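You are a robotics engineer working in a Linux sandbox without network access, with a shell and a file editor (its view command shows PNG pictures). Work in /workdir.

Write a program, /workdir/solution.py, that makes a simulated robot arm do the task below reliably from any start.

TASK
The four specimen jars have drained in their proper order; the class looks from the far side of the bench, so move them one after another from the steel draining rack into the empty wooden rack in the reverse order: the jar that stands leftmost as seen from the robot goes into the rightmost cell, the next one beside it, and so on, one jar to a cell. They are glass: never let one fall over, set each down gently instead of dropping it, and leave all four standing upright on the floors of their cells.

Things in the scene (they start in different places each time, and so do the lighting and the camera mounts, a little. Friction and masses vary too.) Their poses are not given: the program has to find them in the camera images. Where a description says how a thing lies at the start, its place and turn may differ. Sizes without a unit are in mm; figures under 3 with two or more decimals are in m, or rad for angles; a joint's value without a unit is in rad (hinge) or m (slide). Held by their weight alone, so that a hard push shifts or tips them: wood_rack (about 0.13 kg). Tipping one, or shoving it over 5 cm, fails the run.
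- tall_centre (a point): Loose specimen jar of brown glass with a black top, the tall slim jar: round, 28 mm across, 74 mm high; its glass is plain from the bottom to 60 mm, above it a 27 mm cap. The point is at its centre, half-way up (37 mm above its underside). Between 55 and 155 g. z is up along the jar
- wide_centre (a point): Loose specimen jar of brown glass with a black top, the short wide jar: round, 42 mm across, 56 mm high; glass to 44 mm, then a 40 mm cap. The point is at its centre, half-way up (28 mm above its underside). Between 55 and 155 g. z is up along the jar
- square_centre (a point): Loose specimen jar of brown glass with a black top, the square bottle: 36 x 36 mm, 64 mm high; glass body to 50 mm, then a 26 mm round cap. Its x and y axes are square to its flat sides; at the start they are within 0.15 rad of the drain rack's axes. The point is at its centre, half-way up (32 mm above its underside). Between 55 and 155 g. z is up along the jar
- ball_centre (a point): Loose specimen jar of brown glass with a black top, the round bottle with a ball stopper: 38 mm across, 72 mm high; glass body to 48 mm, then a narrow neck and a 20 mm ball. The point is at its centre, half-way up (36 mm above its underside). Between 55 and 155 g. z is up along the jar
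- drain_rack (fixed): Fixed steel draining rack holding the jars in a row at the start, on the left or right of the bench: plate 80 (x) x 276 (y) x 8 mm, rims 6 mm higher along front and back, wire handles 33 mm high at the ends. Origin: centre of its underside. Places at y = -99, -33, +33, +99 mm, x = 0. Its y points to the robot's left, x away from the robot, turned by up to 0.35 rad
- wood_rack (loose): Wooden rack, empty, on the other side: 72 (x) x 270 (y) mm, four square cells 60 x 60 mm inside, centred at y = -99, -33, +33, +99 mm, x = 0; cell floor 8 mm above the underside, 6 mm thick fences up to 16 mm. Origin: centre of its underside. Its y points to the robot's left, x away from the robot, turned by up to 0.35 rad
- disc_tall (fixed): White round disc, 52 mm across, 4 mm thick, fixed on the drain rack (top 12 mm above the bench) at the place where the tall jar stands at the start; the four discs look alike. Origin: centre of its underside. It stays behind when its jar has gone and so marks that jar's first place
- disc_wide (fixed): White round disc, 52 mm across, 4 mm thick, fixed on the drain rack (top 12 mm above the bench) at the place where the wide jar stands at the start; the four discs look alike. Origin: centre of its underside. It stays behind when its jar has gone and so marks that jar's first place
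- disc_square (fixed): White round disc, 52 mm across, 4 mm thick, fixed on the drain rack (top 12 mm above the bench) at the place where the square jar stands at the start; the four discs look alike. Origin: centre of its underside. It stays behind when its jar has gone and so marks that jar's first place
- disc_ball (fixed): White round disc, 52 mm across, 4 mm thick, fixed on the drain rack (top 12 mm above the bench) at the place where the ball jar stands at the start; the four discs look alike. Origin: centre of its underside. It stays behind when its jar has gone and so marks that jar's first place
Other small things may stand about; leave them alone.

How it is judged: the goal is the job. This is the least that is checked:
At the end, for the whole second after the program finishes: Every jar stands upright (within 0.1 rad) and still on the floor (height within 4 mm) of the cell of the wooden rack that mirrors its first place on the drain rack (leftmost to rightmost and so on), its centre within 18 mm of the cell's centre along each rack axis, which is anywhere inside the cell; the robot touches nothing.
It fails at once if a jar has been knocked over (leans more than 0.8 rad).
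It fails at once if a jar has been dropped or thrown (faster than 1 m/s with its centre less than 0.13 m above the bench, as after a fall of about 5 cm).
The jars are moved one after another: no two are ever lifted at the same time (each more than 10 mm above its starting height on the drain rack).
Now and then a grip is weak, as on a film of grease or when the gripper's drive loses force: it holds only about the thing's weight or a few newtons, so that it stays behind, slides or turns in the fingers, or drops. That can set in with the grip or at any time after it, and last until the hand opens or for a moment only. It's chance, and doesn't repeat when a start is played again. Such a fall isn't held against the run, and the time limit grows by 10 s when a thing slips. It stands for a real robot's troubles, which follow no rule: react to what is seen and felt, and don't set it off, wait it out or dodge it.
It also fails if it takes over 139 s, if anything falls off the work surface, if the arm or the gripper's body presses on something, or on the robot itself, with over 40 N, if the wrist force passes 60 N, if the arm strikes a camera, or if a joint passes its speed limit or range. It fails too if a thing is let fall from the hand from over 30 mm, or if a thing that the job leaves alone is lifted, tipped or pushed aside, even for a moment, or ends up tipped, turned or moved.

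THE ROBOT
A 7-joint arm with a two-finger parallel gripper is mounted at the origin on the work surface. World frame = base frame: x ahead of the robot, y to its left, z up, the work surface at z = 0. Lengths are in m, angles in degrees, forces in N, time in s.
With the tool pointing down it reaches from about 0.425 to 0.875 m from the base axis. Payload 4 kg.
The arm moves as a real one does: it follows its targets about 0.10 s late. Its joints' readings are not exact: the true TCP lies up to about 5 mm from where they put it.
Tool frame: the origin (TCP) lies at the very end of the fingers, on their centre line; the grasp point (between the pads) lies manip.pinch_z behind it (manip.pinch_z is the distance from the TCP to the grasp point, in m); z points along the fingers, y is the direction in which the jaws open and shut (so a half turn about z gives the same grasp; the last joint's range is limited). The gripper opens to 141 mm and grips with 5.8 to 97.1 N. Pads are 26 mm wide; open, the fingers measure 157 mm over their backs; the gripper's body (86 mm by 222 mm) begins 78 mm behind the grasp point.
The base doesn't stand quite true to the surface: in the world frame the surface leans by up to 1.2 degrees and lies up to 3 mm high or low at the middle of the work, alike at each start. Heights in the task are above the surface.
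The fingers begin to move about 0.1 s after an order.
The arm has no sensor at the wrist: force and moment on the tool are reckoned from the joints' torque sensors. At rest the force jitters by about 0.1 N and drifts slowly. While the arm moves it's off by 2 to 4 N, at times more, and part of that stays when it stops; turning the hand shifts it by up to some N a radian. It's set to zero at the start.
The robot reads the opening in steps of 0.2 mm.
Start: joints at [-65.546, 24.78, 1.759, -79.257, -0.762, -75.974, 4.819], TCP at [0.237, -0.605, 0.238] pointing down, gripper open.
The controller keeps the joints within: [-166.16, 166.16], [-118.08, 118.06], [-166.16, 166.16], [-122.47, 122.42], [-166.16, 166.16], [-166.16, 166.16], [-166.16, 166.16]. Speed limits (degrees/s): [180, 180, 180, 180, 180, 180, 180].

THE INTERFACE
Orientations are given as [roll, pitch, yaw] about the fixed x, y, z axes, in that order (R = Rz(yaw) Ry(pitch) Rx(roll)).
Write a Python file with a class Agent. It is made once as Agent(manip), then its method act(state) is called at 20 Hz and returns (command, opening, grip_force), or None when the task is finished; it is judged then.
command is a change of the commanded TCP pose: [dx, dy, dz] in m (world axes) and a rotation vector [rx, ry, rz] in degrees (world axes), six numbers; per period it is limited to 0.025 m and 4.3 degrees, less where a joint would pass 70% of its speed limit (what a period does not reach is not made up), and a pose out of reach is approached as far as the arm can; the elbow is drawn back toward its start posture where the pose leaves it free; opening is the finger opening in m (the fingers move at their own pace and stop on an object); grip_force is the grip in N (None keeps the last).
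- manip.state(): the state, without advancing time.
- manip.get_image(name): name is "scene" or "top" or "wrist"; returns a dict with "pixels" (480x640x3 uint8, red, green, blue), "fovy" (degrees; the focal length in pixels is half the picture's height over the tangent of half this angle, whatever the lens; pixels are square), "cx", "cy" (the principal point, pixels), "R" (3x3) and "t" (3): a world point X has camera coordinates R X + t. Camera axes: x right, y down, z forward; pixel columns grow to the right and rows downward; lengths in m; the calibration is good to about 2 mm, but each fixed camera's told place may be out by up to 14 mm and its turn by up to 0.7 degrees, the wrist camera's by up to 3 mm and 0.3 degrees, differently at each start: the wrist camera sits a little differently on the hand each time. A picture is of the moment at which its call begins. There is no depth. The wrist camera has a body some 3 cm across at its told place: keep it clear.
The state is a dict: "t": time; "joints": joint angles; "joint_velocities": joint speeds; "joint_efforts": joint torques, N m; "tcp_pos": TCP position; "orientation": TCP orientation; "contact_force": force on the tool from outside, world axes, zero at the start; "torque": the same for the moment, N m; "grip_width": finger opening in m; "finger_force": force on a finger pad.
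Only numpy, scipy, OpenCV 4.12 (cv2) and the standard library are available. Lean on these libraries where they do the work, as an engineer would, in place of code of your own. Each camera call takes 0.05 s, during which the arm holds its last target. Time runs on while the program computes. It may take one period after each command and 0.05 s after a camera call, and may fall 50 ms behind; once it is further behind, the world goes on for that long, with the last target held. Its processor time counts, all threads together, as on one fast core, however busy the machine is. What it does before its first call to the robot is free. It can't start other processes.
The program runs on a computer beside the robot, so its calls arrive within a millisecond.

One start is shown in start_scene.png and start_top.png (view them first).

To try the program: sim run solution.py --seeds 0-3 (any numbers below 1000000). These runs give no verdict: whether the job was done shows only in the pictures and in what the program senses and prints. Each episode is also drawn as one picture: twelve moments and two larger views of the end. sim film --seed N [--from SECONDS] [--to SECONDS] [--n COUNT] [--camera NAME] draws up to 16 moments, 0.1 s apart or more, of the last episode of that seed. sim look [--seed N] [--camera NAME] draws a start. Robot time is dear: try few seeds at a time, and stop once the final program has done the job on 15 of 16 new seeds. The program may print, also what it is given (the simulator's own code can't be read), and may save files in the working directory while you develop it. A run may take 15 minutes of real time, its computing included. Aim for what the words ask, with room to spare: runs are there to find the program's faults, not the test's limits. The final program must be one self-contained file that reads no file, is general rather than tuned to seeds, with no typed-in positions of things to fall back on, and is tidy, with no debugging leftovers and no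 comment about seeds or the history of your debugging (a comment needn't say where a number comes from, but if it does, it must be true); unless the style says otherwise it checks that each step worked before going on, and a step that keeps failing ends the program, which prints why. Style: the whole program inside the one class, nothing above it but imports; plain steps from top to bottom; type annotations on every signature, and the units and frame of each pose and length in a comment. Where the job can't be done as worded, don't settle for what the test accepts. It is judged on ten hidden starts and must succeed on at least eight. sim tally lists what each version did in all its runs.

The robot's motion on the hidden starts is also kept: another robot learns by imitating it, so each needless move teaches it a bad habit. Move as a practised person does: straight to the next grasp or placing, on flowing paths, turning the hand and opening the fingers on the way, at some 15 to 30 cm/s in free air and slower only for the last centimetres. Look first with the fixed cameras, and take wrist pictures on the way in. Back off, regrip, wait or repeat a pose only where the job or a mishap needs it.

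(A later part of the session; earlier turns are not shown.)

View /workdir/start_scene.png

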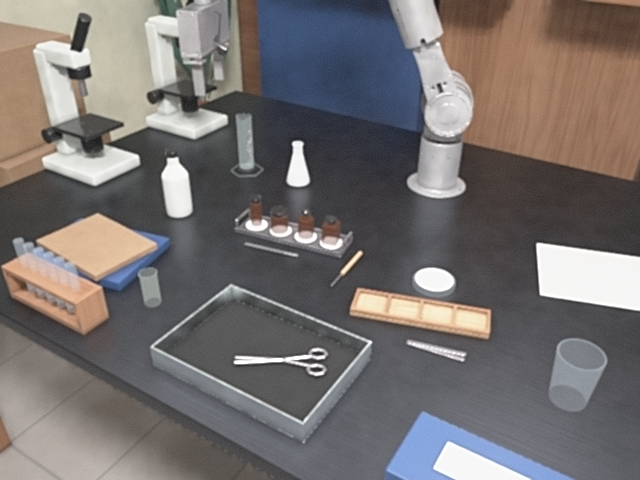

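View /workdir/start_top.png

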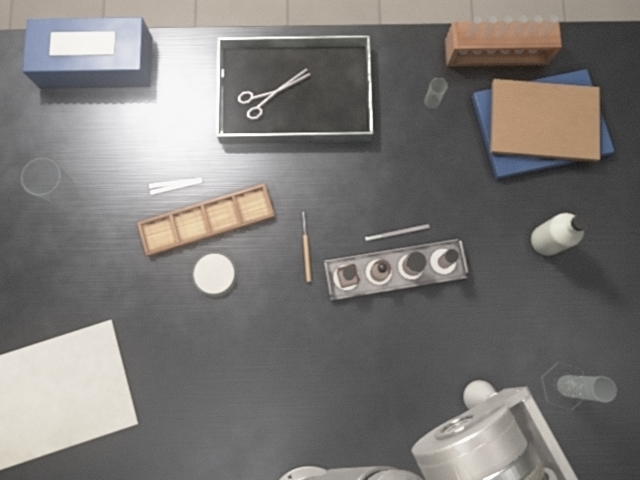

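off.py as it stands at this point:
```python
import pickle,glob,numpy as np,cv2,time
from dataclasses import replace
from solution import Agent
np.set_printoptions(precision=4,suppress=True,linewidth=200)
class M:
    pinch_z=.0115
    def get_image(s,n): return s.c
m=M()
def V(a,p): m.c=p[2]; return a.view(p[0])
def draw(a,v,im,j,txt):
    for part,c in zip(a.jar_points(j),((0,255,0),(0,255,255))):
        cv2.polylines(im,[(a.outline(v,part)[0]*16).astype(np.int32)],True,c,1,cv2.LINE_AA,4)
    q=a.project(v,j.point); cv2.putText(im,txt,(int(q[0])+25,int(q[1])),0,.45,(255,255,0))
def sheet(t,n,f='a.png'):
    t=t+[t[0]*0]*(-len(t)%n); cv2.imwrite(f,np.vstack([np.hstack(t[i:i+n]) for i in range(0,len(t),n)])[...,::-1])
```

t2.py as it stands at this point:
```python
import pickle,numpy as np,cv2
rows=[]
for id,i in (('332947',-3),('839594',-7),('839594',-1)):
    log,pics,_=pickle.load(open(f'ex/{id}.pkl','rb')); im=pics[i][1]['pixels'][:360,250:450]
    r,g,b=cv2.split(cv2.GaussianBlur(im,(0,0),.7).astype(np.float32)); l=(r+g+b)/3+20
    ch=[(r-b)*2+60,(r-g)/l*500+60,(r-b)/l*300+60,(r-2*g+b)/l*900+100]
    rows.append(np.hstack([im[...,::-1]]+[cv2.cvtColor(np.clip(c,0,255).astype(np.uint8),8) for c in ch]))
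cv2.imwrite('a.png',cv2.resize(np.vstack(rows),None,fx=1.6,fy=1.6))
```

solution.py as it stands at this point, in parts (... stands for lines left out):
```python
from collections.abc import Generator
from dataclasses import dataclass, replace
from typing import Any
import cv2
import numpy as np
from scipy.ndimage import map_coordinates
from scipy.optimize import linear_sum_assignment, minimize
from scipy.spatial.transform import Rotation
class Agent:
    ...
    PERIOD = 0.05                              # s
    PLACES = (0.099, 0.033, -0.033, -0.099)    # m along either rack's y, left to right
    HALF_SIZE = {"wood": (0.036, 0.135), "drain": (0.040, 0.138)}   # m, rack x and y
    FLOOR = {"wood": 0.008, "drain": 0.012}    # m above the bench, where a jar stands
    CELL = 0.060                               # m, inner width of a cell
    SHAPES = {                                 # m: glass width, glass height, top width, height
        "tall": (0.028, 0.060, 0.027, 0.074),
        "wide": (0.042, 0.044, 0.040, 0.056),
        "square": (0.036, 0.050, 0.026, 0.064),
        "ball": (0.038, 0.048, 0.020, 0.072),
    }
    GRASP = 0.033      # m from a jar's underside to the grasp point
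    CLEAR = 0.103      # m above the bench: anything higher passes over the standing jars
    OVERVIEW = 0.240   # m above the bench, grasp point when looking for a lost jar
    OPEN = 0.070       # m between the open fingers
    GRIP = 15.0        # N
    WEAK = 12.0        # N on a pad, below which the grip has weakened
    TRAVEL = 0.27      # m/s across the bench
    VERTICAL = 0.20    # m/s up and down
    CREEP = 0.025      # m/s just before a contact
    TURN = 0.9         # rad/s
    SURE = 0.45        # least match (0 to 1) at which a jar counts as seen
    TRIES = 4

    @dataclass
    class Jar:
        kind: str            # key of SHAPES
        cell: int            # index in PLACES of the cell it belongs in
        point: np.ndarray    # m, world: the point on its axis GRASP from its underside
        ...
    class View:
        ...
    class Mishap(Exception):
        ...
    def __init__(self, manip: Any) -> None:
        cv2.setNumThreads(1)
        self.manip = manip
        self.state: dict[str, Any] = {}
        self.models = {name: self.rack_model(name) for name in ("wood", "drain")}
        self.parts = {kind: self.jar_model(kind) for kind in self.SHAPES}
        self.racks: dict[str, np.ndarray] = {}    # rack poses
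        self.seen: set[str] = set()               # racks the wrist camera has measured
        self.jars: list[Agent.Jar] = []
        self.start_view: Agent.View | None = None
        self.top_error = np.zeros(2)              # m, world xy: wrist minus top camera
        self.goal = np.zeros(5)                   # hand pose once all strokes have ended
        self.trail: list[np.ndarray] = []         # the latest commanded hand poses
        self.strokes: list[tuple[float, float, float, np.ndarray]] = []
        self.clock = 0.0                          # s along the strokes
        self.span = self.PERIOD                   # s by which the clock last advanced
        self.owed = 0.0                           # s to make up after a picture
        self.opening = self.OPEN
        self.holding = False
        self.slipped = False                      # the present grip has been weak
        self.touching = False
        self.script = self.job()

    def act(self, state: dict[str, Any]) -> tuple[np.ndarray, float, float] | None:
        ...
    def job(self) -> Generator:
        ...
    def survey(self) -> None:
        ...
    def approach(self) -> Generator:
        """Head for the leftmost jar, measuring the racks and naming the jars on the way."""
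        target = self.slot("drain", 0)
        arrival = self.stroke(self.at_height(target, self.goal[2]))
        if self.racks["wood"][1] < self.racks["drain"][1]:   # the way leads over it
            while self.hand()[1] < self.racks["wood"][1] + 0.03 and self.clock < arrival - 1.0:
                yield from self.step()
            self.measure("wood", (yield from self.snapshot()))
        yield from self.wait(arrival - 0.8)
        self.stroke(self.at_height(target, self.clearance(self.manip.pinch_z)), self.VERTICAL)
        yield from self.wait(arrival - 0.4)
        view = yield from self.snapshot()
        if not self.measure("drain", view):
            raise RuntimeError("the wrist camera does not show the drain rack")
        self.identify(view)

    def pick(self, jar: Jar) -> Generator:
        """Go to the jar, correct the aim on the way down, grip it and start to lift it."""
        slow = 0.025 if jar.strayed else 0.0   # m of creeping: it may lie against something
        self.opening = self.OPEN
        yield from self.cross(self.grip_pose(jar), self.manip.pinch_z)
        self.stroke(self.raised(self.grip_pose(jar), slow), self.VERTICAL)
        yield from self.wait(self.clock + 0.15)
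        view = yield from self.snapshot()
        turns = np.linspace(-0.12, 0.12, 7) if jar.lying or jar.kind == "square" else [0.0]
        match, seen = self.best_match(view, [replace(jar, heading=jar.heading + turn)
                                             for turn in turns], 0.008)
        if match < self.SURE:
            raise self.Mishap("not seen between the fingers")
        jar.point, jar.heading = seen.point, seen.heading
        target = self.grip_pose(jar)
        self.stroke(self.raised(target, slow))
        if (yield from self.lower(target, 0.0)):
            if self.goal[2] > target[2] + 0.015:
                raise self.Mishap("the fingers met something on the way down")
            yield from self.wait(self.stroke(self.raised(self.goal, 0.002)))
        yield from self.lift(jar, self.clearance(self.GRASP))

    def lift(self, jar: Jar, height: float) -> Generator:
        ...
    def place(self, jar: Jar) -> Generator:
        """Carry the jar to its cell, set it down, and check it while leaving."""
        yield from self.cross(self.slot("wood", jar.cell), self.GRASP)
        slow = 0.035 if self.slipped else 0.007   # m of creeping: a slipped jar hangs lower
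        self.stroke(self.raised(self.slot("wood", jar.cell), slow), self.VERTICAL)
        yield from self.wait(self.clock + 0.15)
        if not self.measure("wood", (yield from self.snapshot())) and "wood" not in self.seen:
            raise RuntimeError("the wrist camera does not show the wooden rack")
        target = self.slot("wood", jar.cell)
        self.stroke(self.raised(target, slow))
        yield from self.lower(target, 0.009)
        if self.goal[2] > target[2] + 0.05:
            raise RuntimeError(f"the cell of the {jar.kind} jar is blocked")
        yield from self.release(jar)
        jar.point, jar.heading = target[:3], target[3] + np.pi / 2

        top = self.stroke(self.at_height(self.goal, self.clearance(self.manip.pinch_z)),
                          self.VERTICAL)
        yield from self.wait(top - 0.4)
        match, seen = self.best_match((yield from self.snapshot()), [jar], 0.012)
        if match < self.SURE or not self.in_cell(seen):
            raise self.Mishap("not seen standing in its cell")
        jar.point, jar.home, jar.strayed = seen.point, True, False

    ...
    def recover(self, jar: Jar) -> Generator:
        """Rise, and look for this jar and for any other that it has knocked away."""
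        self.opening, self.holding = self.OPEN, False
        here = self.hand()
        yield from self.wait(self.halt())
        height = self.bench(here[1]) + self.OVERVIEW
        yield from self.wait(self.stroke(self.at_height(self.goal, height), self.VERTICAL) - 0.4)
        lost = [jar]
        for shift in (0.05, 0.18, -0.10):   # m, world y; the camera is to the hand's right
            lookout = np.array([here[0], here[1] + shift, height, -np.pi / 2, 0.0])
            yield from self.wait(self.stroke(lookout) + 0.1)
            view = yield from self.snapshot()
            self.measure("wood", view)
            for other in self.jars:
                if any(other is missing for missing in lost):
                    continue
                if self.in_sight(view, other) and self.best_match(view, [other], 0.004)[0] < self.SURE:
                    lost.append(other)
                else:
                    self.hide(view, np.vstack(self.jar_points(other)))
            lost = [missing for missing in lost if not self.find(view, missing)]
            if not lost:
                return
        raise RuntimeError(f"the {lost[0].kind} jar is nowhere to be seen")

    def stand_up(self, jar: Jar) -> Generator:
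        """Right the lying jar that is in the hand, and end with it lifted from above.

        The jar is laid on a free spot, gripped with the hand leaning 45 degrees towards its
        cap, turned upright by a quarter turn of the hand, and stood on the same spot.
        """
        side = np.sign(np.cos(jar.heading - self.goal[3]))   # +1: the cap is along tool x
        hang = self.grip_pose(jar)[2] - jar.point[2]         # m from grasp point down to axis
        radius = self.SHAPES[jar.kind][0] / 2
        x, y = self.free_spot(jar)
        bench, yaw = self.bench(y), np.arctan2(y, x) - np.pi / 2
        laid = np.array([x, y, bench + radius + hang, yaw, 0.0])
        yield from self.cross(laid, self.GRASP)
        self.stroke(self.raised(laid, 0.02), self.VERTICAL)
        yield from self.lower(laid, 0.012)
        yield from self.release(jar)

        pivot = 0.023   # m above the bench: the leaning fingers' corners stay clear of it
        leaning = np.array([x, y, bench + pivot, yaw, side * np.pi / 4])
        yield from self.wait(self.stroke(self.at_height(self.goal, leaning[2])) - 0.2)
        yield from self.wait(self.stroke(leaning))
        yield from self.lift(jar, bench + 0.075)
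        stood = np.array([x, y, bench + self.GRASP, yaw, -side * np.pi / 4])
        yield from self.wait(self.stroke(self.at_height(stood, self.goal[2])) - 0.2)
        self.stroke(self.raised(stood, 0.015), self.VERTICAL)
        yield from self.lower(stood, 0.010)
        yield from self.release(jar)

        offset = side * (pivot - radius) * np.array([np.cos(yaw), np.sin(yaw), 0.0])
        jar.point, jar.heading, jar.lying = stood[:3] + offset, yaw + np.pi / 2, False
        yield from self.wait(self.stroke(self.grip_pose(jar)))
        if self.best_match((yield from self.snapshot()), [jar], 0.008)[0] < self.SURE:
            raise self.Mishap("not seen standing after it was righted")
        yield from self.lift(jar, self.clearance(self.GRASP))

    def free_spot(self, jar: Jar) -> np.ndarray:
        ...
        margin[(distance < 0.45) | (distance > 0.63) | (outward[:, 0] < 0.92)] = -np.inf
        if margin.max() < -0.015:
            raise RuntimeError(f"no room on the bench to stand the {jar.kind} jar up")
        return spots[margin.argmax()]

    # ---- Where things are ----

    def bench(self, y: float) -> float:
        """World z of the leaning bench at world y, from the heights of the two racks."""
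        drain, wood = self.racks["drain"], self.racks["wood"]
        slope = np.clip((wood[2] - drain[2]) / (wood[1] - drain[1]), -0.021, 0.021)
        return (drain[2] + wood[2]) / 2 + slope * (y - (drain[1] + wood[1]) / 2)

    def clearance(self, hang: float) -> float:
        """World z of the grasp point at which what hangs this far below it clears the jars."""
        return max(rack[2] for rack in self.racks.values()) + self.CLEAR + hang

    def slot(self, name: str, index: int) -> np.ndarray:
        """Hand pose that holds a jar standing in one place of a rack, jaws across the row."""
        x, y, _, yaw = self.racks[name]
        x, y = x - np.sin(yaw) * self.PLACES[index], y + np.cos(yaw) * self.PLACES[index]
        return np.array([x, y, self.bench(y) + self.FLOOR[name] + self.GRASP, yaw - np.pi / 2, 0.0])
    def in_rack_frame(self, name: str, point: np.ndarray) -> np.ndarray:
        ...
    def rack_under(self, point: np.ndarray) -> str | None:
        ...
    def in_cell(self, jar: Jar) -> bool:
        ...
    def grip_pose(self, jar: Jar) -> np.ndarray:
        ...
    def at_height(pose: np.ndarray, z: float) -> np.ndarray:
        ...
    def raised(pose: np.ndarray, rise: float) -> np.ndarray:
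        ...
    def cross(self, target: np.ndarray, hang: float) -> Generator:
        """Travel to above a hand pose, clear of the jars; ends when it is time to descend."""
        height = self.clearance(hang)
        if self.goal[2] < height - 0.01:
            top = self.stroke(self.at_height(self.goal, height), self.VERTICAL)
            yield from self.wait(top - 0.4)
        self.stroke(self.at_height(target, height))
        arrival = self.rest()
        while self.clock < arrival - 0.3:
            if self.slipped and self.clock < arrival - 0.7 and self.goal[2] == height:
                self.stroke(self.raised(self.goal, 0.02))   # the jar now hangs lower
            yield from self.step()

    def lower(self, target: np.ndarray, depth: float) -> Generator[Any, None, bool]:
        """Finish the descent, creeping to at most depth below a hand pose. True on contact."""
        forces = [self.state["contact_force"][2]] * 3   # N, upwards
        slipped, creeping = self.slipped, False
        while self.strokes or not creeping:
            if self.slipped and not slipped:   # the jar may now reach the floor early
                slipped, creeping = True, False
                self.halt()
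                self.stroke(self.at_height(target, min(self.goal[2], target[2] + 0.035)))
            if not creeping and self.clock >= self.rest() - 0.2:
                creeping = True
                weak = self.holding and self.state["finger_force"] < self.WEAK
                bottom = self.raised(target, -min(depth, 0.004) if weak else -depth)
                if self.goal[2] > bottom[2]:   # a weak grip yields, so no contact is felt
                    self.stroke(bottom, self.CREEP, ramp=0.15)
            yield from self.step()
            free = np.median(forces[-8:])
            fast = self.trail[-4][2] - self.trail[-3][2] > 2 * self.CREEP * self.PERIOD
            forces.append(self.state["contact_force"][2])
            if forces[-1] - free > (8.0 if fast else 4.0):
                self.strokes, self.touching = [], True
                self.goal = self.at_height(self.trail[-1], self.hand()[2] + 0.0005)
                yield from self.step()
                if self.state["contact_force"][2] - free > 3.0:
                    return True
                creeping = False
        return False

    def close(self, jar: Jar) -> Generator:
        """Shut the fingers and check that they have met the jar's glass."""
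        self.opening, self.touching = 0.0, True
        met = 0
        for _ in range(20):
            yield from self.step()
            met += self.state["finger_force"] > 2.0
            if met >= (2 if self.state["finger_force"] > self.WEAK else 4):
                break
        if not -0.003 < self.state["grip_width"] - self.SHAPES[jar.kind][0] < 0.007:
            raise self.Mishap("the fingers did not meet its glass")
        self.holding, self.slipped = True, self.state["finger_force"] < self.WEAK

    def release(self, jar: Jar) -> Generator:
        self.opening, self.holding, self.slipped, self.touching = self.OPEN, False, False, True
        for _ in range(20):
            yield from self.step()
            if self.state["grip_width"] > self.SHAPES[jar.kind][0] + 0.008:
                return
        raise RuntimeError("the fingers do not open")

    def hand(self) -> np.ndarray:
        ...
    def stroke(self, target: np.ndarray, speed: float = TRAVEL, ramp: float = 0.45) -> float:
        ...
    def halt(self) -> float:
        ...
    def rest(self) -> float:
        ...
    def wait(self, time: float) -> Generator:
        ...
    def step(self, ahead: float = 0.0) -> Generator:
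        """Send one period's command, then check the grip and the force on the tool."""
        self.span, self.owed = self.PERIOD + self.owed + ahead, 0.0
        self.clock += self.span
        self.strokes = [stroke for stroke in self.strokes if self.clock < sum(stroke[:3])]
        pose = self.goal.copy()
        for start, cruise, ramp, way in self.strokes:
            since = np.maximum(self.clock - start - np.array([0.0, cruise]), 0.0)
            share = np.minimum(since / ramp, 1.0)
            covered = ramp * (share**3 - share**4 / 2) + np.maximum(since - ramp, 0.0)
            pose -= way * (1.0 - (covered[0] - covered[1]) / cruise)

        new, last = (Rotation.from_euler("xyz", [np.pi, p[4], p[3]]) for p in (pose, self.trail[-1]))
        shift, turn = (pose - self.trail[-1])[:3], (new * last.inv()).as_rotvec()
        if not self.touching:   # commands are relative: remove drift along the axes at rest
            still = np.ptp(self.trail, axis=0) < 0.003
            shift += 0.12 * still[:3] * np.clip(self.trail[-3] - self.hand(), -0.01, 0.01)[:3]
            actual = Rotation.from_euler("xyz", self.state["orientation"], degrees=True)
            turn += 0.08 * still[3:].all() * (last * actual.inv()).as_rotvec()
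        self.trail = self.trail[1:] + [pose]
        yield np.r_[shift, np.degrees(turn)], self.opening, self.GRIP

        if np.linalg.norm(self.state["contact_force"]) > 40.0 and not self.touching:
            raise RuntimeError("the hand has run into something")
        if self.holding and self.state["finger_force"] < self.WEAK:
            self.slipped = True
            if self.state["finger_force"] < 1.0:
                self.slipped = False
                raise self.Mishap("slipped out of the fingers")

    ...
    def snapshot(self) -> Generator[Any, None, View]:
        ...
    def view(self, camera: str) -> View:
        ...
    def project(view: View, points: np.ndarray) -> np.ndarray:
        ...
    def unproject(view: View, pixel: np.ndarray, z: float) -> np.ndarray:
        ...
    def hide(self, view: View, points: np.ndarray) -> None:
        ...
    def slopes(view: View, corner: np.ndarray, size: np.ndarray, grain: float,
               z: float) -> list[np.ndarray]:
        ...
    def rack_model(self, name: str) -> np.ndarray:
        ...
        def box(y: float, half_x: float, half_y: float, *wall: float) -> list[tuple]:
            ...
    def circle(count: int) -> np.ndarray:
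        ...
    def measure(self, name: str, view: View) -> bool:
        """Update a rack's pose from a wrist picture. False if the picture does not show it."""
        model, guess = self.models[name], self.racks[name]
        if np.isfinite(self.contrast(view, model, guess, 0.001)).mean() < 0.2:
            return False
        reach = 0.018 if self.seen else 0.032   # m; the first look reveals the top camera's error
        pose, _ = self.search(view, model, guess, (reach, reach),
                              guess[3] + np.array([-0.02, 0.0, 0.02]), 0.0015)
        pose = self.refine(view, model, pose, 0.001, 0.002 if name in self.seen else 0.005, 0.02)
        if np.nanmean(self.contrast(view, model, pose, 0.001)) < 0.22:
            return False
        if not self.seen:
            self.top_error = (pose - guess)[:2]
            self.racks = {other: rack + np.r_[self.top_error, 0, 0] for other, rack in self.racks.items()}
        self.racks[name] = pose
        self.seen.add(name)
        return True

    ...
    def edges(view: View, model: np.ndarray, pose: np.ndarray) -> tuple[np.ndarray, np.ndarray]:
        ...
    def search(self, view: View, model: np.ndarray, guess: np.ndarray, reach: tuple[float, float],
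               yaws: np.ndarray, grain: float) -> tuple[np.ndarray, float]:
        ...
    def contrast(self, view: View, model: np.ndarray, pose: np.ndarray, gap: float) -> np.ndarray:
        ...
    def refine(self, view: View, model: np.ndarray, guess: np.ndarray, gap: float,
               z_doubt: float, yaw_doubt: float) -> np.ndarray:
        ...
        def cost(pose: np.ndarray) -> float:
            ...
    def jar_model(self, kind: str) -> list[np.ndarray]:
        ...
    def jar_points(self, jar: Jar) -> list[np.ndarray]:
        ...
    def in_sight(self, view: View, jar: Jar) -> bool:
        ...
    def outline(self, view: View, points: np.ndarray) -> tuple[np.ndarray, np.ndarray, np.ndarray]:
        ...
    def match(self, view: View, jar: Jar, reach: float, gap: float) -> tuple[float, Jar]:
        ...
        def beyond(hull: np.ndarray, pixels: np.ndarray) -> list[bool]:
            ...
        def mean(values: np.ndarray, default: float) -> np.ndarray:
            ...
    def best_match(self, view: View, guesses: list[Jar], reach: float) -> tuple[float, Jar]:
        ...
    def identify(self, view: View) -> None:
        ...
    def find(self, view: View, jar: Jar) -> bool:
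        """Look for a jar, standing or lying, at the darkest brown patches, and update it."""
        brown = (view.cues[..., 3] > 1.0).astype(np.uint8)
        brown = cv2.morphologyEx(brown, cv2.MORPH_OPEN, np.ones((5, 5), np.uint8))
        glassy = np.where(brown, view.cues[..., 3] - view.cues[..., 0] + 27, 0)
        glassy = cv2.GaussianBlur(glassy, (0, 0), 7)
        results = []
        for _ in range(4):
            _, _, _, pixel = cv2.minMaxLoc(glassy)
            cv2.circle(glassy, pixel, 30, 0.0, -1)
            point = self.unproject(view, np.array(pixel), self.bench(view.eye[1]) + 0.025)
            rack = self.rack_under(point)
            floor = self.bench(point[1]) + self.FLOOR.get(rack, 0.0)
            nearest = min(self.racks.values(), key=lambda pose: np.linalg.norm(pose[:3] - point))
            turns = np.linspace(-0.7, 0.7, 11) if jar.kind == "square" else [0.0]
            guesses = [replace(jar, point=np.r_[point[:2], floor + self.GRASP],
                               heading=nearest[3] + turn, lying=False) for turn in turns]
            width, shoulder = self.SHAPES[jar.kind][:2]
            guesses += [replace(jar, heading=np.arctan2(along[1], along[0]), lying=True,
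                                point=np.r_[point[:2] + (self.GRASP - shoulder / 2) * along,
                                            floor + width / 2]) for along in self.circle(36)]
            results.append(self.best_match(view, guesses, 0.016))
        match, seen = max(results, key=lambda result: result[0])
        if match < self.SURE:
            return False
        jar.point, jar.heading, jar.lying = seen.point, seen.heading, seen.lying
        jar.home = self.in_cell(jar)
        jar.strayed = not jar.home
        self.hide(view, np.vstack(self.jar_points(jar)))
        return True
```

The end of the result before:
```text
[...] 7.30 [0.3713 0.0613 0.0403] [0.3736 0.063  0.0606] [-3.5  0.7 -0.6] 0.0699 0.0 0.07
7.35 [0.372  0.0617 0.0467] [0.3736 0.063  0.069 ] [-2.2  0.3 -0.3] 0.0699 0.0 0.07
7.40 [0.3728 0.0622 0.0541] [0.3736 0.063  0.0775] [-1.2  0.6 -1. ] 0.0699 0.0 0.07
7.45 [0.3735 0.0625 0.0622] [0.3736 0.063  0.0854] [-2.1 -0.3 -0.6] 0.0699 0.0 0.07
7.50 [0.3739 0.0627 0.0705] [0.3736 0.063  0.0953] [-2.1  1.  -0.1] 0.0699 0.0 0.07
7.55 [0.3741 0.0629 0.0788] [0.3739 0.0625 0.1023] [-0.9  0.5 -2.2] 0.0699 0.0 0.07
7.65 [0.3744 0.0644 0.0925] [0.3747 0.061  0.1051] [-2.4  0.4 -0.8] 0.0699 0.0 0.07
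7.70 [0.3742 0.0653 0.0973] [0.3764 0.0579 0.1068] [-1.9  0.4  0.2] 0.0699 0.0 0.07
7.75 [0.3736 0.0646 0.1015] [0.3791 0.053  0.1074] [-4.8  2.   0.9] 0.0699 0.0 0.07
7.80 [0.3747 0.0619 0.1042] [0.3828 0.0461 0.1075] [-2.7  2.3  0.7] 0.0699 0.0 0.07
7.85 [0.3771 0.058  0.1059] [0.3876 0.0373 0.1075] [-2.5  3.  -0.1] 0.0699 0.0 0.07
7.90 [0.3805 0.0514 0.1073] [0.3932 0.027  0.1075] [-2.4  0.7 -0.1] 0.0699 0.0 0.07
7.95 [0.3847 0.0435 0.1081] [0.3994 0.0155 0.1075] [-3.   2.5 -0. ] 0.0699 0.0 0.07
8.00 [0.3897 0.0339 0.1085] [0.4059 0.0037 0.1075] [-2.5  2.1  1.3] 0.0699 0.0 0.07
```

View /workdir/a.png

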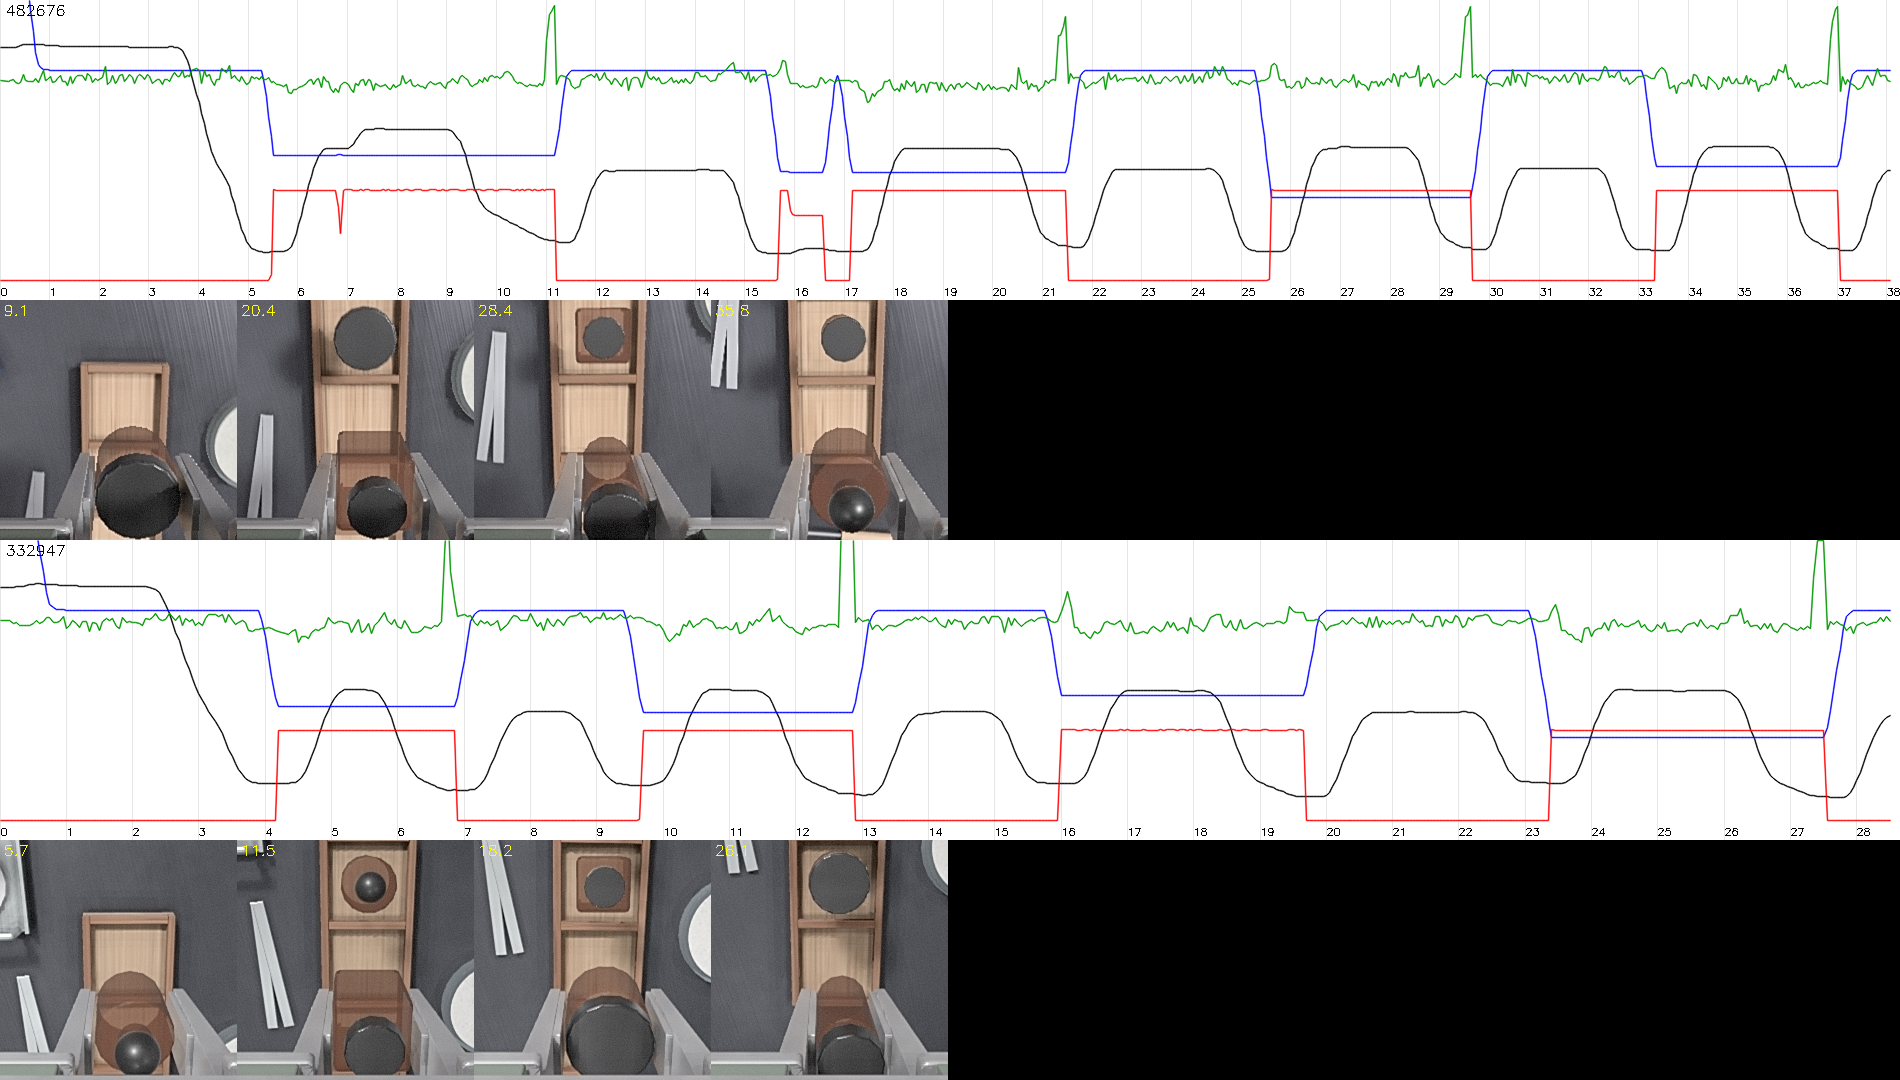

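```bash
cd /workdir; python3 - <<'E'
s=open('solution.py').read()
def rep(a,b,n=1):
    global s
    assert s.count(a)>=1,a
    s=s.replace(a,b)
rep('''        self.top_error = np.zeros(2) ''','''        self.slope = 0.0                          # rise of the bench per m of world y
        self.top_error = np.zeros(2) ''')
a=s.index("    def bench("); b=s.index("    def clearance(")
s=s[:a]+'''    def bench(self, y: float) -> float:
        """World z of the leaning bench at world y."""
        return self.racks["drain"][2] + self.slope * (y - self.racks["drain"][1])

    def learn_slope(self, run: float, surplus: float) -> None:
        """Take in that over run m of world y the bench rises surplus m more than was thought."""
        self.slope = np.clip(self.slope + surplus * run / (run**2 + 0.01), -0.021, 0.021)
        self.racks["wood"][2] = self.bench(self.racks["wood"][1])

'''+s[b:]
rep('''        self.identify(view)
''','''        drain, wood = self.racks["drain"], self.racks["wood"]
        self.learn_slope(wood[1] - drain[1], wood[2] - drain[2] if "wood" in self.seen else 0.0)
        self.identify(view)
''')
rep('''        self.opening = self.OPEN
        yield from self.cross(self.grip_pose''','''        if not jar.strayed:
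            jar.point[2] = self.bench(jar.point[1]) + self.FLOOR["drain"] + self.GRASP
        self.opening = self.SHAPES[jar.kind][0] + self.PLAY
        yield from self.cross(self.grip_pose''')
rep('''        yield from self.lower(target, 0.009)
        if self.goal[2] > target[2] + 0.05:
            raise RuntimeError(f"the cell of the {jar.kind} jar is blocked")
''','''        yield from self.lower(target, 0.010)
        early = self.goal[2] - target[2]   # m above the height at which it should have met the floor
        if early > 0.05:
            raise RuntimeError(f"the cell of the {jar.kind} jar is blocked")
        if early < 0.008 and not (self.slipped or jar.strayed):
            self.learn_slope(target[1] - jar.point[1], early)
''')
rep("slow = 0.035 if self.slipped else 0.007","slow = 0.030 if self.slipped else 0.006")
rep("target[2] + 0.035)))","target[2] + 0.030)))")
rep("CREEP = 0.025 ","CREEP = 0.020 ")
rep("self.hand()[2] + 0.0005)","self.hand()[2] + 0.001)")
rep("self.stroke(self.raised(self.goal, 0.02))   #","self.stroke(self.raised(self.goal, 0.02), 0.05)   #")
rep('''    OPEN = 0.070       # m between the open fingers
''','''    PLAY = 0.026       # m by which the fingers open wider than the jar
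''')
rep("        self.opening = self.OPEN\n        self.holding","        self.opening = max(shape[0] for shape in self.SHAPES.values()) + self.PLAY\n        self.holding")
rep("self.opening, self.holding = self.OPEN, False","self.opening, self.holding, self.slipped = self.SHAPES[jar.kind][0] + self.PLAY, False, False")
rep('''        self.opening, self.holding, self.slipped, self.touching = self.OPEN, False, False, True
''','''        self.opening = self.SHAPES[jar.kind][0] + self.PLAY
        self.holding, self.slipped, self.touching = False, False, True
''')
rep('''                self.slipped = False
                raise self.Mishap''','''                raise self.Mishap''')
rep('''        pose = self.refine(view, model, pose, 0.001, 0.002 if name in self.seen else 0.005, 0.02)
''','''        z_doubt = 0.0005 if self.jars else 0.005   # m; later pictures show too little to judge z
        pose = self.refine(view, model, pose, 0.001, z_doubt, 0.02)
''')
rep("return max(rack[2] for rack in self.racks.values()) + self.CLEAR + hang","return max(rack[2] for rack in self.racks.values()) + self.CLEAR + hang")
rep('''        turns = np.linspace(-0.12, 0.12, 7) if jar.lying or jar.kind == "square" else [0.0]
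        match, seen = self.best_match(view, [replace(jar, heading=jar.heading + turn)
                                             for turn in turns], 0.008)
''','''        turns = np.linspace(-0.12, 0.12, 7) if jar.lying or jar.kind == "square" else [0.0]
        match, seen = self.best_match(view, [replace(jar, heading=jar.heading + turn)
                                             for turn in turns], 0.008)
''')
open('solution.py','w').write(s)
E
cat > inj.txt <<'E'
_B=Agent
class Agent(_B):
    FR=FRACS
    def place(s,jar):
        if not hasattr(s,'done'): s.done=set()
        g=super().place(jar); y0=s.hand()[1]; y1=s.slot('wood',jar.cell)[1]; f=s.FR[3-jar.cell]
        for c in g:
            if f and jar.kind not in s.done and (s.hand()[1]-y0)/(y1-y0)>f:
                s.done.add(jar.kind); s.opening=.05; print('  INJECT',round(s.state['t'],1))
            yield c
    def find(s,v,j):
        r=super().find(v,j); print('  find',r,j,'%.2f'%max(m[1] for m in s.ms[-4:])); return r
    def free_spot(s,j):
        r=super().free_spot(j); print('  spot',r); return r
E
cat > inj.sh <<'E'
cat solution.py wrap.txt > drop.py; sed "s/FRACS/$2/" inj.txt >> drop.py; sim run drop.py --seeds $1
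E
sh inj.sh 4 "(.35,0,.4,0)"
```

```text
seed 4: ran (28.13 s, 0.53 s of it while the program computed)
  peaks (forces smoothed over 0.04 s; joint_speed as a share of its limit): {'wrist_N': 10.09, 'joint_speed': 0.32}
  printed:
    /workdir/drop.py:797: RuntimeWarning: Mean of empty slice
      o=s.racks[n]; r=super().measure(n,v); print('  r %.1f'%s.state['t'],n,r,((s.racks[n]-o)*1000).round(1),'%.2f'%np.nanmean(s.contrast(v,s.models[n],s.racks[n],.001))); return r
      r 2.1 wood True [14.7 -1.8  6.1 26.9] 0.50
      r 3.7 drain True [-3.   3.9 -5.3 18.6] 0.59
      m 4.3 tall 0.76 [0.5 4.7] turn 0.00 
      grip 5.4 tall 0.0276 [-0.  -0.2  0.7  1.9 -3.2]
      INJECT 7.1
    7.3 s, tall jar: slipped out of the fingers
      r 9.1 wood False [0. 0. 0. 0.] 0.27
      m 9.1 ball 0.84 [-2.4 -0.8] turn 0.00 
      find False Agent.Jar(kind='tall', cell=3, point=array([0.5378, 0.3054, 0.0374]), heading=np.float64(-0.2833657682457651), lying=False, strayed=False, home=False, tries=1) 0.43
      r 10.3 wood False [0. 0. 0. 0.] nan
      m 10.3 wide 0.78 [-1.9  2.3] turn 0.00 
      m 10.3 square 0.81 [-1.7  2. ] turn 0.00 
      m 10.3 ball 0.86 [-1.5 -1.5] turn 0.00 
      find False Agent.Jar(kind='tall', cell=3, point=array([0.5378, 0.3054, 0.0374]), heading=np.float64(-0.2833657682457651), lying=False, strayed=False, home=False, tries=1) 0.28
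      r 12.1 wood True [  3.1  -0.7   0.1 -36.1] 0.53
      find True Agent.Jar(kind='tall', cell=3, point=array([ 0.5308, -0.1072,  0.0149]), heading=np.float64(-1.5707963267948968), lying=True, strayed=True, home=False, tries=1) 0.75
      m 13.1 tall 0.83 [-1.2  1.7] turn 0.04 lying
      set 14.4 True [-0.3  0.2 13.5 -4.1  0.3] 
    14.9 s, tall jar: the fingers did not meet its glass
      r 17.0 wood True [ 0.5  0.1  0.1 -1.9] 0.53
      find True Agent.Jar(kind='tall', cell=3, point=array([ 0.5275, -0.1062,  0.0145]), heading=np.float64(-1.396263401595464), lying=True, strayed=True, home=False, tries=2) 0.73
      m 17.9 tall 0.81 [-2.   0.1] turn -0.08 lying
      set 19.2 True [-0.3 -0.1 13.6 -1.8 -0.4] 
    19.6 s, tall jar: the fingers did not meet its glass
      r 21.8 wood True [-0.   0.1  0.1  1.5] 0.52
      find True Agent.Jar(kind='tall', cell=3, point=array([ 0.5228, -0.1068,  0.015 ]), heading=np.float64(-1.396263401595464), lying=True, strayed=True, home=False, tries=3) 0.71
      m 22.7 tall 0.79 [-0.9  0.7] turn -0.08 lying
      set 24.0 True [-0.3 -0.1 13.6 -1.3 -0.7] 
    24.4 s, tall jar: the fingers did not meet its glass
      r 26.5 wood True [-0.1 -0.   0.1 -1.5] 0.52
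      find True Agent.Jar(kind='tall', cell=3, point=array([ 0.5244, -0.1071,  0.0145]), heading=np.float64(-1.396263401595464), lying=True, strayed=True, home=False, tries=4) 0.75
    Stopped at 26.5 s: could not move the tall jar in 4 tries
    id 570252
seed 4 drawn, picture: /workdir/pics/film_33_4.png
1 run
```

```bash
cd /workdir; cat > ms.py <<'E'
from off import *
import sys
id=sys.argv[1]; t0,t1=map(float,sys.argv[2:4])
log,pics=pickle.load(open(f'ex/{id}.pkl','rb')); ms=pickle.load(open(f'ex/{id}.ms','rb')); a=Agent(m); T=[]
for i,p in enumerate(pics):
    if p[0]=='wrist' and t0<=p[1]['t']<=t1:
        v=V(a,p); im=p[2]['pixels'].copy()
        for k,s,j in ms:
            if k==i and s>.3: draw(a,v,im,a.Jar(**j),'%s %.2f'%(j['kind'],s))
        cv2.putText(im,'%.1f'%p[1]['t'],(85,20),0,.6,(255,255,0)); T.append(im[:365,80:560])
sheet(T[:16],4)
E
python3 ms.py 570252 8 20; sim film --seed 4 --from 6.9 --to 8.4 --n 16 --camera scene
```

View /workdir/a.png

```text
picture: /workdir/pics/part_1_4.png
```

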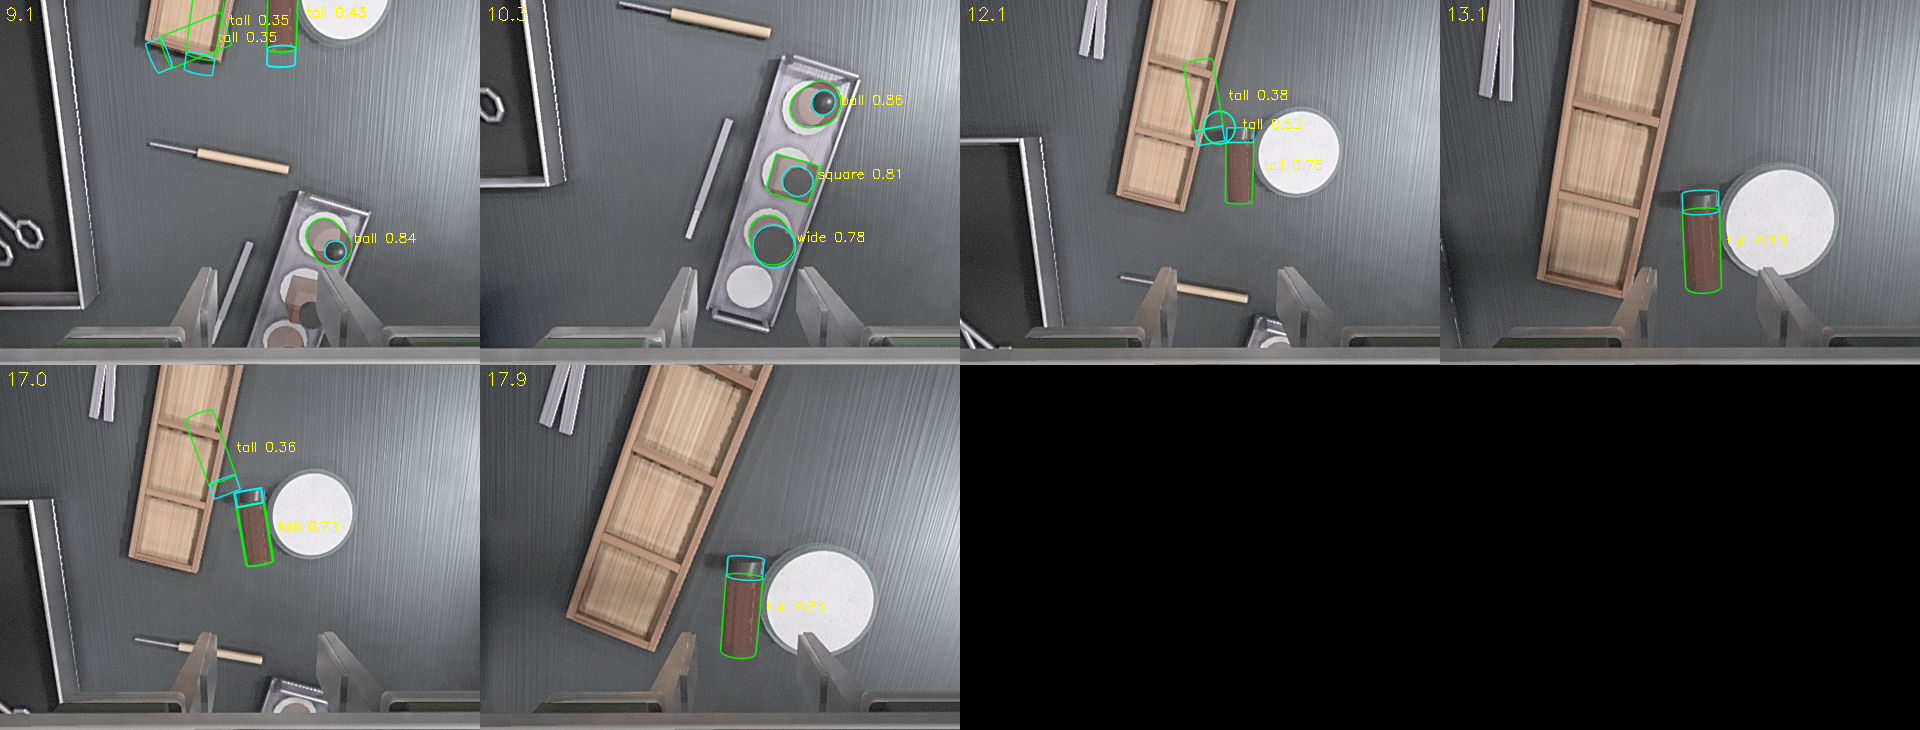

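```bash
cd /workdir; python3 - <<'E'
s=open('solution.py').read()
def rep(a,b,n=1):
    global s
    assert s.count(a)>=1,a
    s=s.replace(a,b)
rep('''        if not -0.003 < self.state["grip_width"] - self.SHAPES[jar.kind][0] < 0.007:
''','''        narrower = 0.009 if jar.lying else 0.003   # m; a lying jar may be gripped above its axis
        if not -narrower < self.state["grip_width"] - self.SHAPES[jar.kind][0] < 0.007:
''')
rep("self.raised(self.goal, 0.002)))\n        yield from self.lift(jar, self.clearance(self.GRASP))","self.raised(self.goal, 0.0005)))\n        yield from self.lift(jar, self.clearance(self.GRASP))")
rep("            if self.goal[2] > target[2] + 0.015:","            if self.goal[2] > target[2] + 0.018:")
rep('''        hang = self.grip_pose(jar)[2] - jar.point[2]         # m from grasp point down to axis
''','')
rep("laid = np.array([x, y, bench + radius + hang, yaw, 0.0])","laid = np.array([x, y, bench + max(radius, 0.017), yaw, 0.0])")
rep("self.stroke(self.raised(laid, 0.02), self.VERTICAL)\n        yield from self.lower(laid, 0.012)","self.stroke(self.raised(laid, 0.025), self.VERTICAL)\n        yield from self.lower(laid, 0.008)")
rep('''        here = self.hand()
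''','''        here = self.hand() + 5 * (self.trail[-1] - self.trail[-2])   # a dropped jar travels on
''')
rep("for shift in (0.05, 0.18, -0.10):","for shift in (0.03, -0.12, 0.18):")
rep('''        if match < self.SURE:
            return False
''','''        if match < self.FOUND:
            return False
''')
rep('''    SURE = 0.45        # least match (0 to 1) at which a jar counts as seen
''','''    SURE = 0.45        # least match (0 to 1) that confirms a jar where it is expected
    FOUND = 0.58       # least match that is believed anywhere else
''')
open('solution.py','w').write(s)
E
sh inj.sh 4 "(.35,0,.4,0)" | grep -v -e Warn -e 'o=s'; sh inj.sh 1 "(.4,.3,0,.5)"| grep -v -e Warn -e 'o=s'
```

```text
seed 4: ran (24.85 s, 0.45 s of it while the program computed)
  peaks (forces smoothed over 0.04 s; joint_speed as a share of its limit): {'wrist_N': 12.31, 'joint_speed': 0.32}
  printed:
      r 2.2 wood True [14.7 -1.8  6.1 25.6] 0.49
      r 3.8 drain True [-3.1  3.9 -5.3 19.2] 0.59
      m 4.3 tall 0.76 [0.6 3.7] turn 0.00 
      grip 5.5 tall 0.0276 [ 0.  -0.1  0.7  2.  -3. ]
      INJECT 7.2
    7.3 s, tall jar: slipped out of the fingers
      r 9.1 wood True [  3.4  -0.6   0.1 -22.5] 0.54
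      find True Agent.Jar(kind='tall', cell=3, point=array([ 0.5343, -0.1091,  0.0147]), heading=np.float64(-1.5707963267948968), lying=True, strayed=True, home=False, tries=1) 0.73
      m 10.2 tall 0.72 [-0.8  2.1] turn -0.08 lying
      set 11.6 True [-0.3  0.1 13.3  0.2 -0.3] 
    11.9 s, tall jar: the fingers did not meet its glass
      r 13.9 wood True [-1.1 -0.2  0.1 -3.2] 0.52
      find True Agent.Jar(kind='tall', cell=3, point=array([ 0.5361, -0.1087,  0.0149]), heading=np.float64(-1.5707963267948968), lying=True, strayed=True, home=False, tries=2) 0.79
      m 14.9 tall 0.78 [0.4 0.4] turn 0.04 lying
      set 16.2 True [ 0.1  1.2 13.4 -1.1  0.7] 
    16.6 s, tall jar: the fingers did not meet its glass
      r 18.6 wood True [-0.1 -0.   0.1  0.3] 0.52
      find True Agent.Jar(kind='tall', cell=3, point=array([ 0.522 , -0.1101,  0.015 ]), heading=np.float64(-1.5707963267948968), lying=True, strayed=True, home=False, tries=3) 0.77
      m 19.5 tall 0.81 [-1.2  0.8] turn 0.04 lying
      set 20.8 True [-0.1  1.2 13.4  1.8  0.7] 
    21.2 s, tall jar: the fingers did not meet its glass
      r 23.2 wood True [0.1 0.1 0.1 0.7] 0.52
      find True Agent.Jar(kind='tall', cell=3, point=array([ 0.5226, -0.1097,  0.0152]), heading=np.float64(-1.5707963267948968), lying=True, strayed=True, home=False, tries=4) 0.80
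    Stopped at 23.2 s: could not move the tall jar in 4 tries
    id 570252
seed 4 drawn, picture: /workdir/pics/film_34_4.png
1 run
seed 1: ran (103.39 s, 0.64 s of it while the program computed)
  peaks (forces smoothed over 0.04 s; joint_speed as a share of its limit): {'wrist_N': 11.02, 'joint_speed': 0.32}
  printed:
      r 2.2 drain True [ 14.7 -18.2   8.1  10.2] 0.61
      m 2.9 square 0.80 [0.3 4.1] turn 0.00 
      grip 4.0 square 0.0361 [-0.8 -2.   1.3 -0.  -3.6]
      INJECT 5.2
    5.4 s, square jar: slipped out of the fingers
      r 7.0 wood True [-0.2  5.6 -0.1 14.5] 0.49
      find True Agent.Jar(kind='square', cell=3, point=array([0.5323, 0.1961, 0.034 ]), heading=np.float64(-1.0471975511965976), lying=True, strayed=True, home=False, tries=1) 0.78
      m 8.2 square 0.68 [1.6 1.9] turn -0.08 lying
      grip 10.4 square 0.04 [-0.1 -0.  -0.2  0.1 -0. ]
      spot [0.628 0.032]
      set 13.8 True [ 0.6 -0.3  5.3  0.6 -0.8] 
      grip 15.7 square 0.0361 [  0.9  -0.9  -0.2  -5.2 -10.2]
      set 19.9 False [ -0.1  -0.3 -10.3   0.8   0.1] 
      m 21.5 square 0.61 [ 2.1 -8.9] turn 0.00 
      grip 22.0 square 0.0359 [-2.2 -2.1 -0.1  1.5 -2.9]
      r 23.5 wood True [  2.1  -0.8  -0.2 -20.5] 0.33
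      set 24.2 True [ 0.4  1.1  6.2 -2.1  1. ] 
      m 25.0 square 0.71 [ 1.7 -2. ] turn 0.00 
      m 26.5 ball 0.86 [ 0.4 -1.2] turn 0.00 
      grip 27.6 ball 0.0377 [-0.9  0.4 -1.6  0.7  1. ]
      INJECT 28.9
    29.1 s, ball jar: slipped out of the fingers
      r 30.7 wood True [-2.4  0.6 -0.1 21.2] 0.48
      find True Agent.Jar(kind='ball', cell=2, point=array([0.5481, 0.0728, 0.027 ]), heading=np.float64(2.443460952792061), lying=True, strayed=True, home=False, tries=1) 0.70
      m 32.2 ball 0.60 [-0.6  0.5] turn 0.00 lying
      grip 34.5 ball 0.0383 [-0.1 -0.  -0.8 -0.1  0.2]
      spot [ 0.624 -0.052]
      set 38.5 True [ 0.1 -0.1  0.7  0.6 -0.5] 
      grip 40.5 ball 0.0377 [ 0.8  2.7 -0.7  8.2  6.8]
      set 43.7 True [ 1.2  2.5 10.9 -1.   3.4] 
      m 45.3 ball 0.03 [  5.2 -11. ] turn 0.00 
    45.3 s, ball jar: not seen standing after it was righted
      r 47.4 wood False [0. 0. 0. 0.] 0.02
      find True Agent.Jar(kind='ball', cell=2, point=array([ 0.6378, -0.0991,  0.027 ]), heading=np.float64(1.7453292519943295), lying=True, strayed=True, home=False, tries=2) 0.64
      m 48.5 ball 0.78 [-1.  -1.4] turn -0.08 lying
      grip 50.8 ball 0.0377 [-0.2 -0.5  0.2 -0.5 -0.4]
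      spot [ 0.624 -0.052]
      set 54.1 True [ 0.4 -0.5 -1.   1.  -0.5] 
      grip 56.1 ball 0.0376 [ 0.4  2.5 -1.2  5.5  7.4]
      set 60.4 False [ -0.    0.3 -11.9   0.2   0.8] 
      m 62.0 ball 0.72 [3.6 5.8] turn 0.00 
      grip 62.4 ball 0.0366 [1.1 3.7 3.  5.4 7. ]
      r 64.4 wood True [ -1.7   3.5  -0.2 -34.6] 0.49
      set 65.2 True [1.  0.2 4.3 1.3 0.1] 
      m 66.0 ball 0.56 [1.5 4.3] turn 0.00 
      m 68.1 tall 0.77 [-0.9  1.5] turn 0.00 
      grip 69.2 tall 0.0276 [-0.6  0.3 -2.2  0.6  1.2]
      r 72.0 wood True [ 0.7  1.4 -0.2 -3.2] 0.48
      set 73.5 False [ -0.4   0.1 -12.4   1.1  -0.3] 
      m 74.3 tall 0.70 [ 1.  -3.3] turn 0.00 
      m 76.9 wide 0.77 [-1.5 -0.5] turn 0.00 
      grip 77.9 wide 0.0416 [-0.3  0.2 -2.5  0.7  1.2]
      INJECT 80.0
    80.2 s, wide jar: slipped out of the fingers
      r 81.8 wood True [-1.   0.1  0.1 -3.6] 0.48
      m 81.8 square 0.30 [-5.1  4.6] turn 0.00 
      find True Agent.Jar(kind='wide', cell=0, point=array([0.5018, 0.0515, 0.0237]), heading=np.float64(-1.396263401595464), lying=True, strayed=True, home=False, tries=1) 0.80
      find True Agent.Jar(kind='square', cell=3, point=array([0.5212, 0.1433, 0.0428]), heading=np.float64(-0.7863612219668838), lying=False, strayed=False, home=np.True_, tries=2) 0.83
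      m 83.1 wide 0.61 [-1.3  0.2] turn 0.00 lying
      grip 85.5 wide 0.0416 [-0.1  0.  -1.1  0.   0. ]
      spot [ 0.624 -0.06 ]
      set 89.2 True [-0.1 -0.1 -2.   0.4 -0.5] 
      grip 91.2 wide 0.0416 [  0.9  -1.1  -0.7  -3.8 -10.1]
      set 95.3 True [ 0.4 -1.3 -5.4  1.4 -3.9] 
      m 96.9 wide 0.62 [ 1.3 -3.1] turn 0.00 
      grip 97.3 wide 0.0416 [-2.  -2.  -0.4  1.4 -1.7]
      r 99.9 wood True [ 1.1  0.6  0.1 -1.9] 0.55
      set 100.7 True [-0.2  1.4  1.9  3.3 -0.6] 
      m 101.5 wide 0.84 [ 0.9 -3.9] turn 0.00 
    All four jars stand in their cells.
    id 354159
seed 1 drawn, picture: /workdir/pics/film_35_1.png
1 run
```

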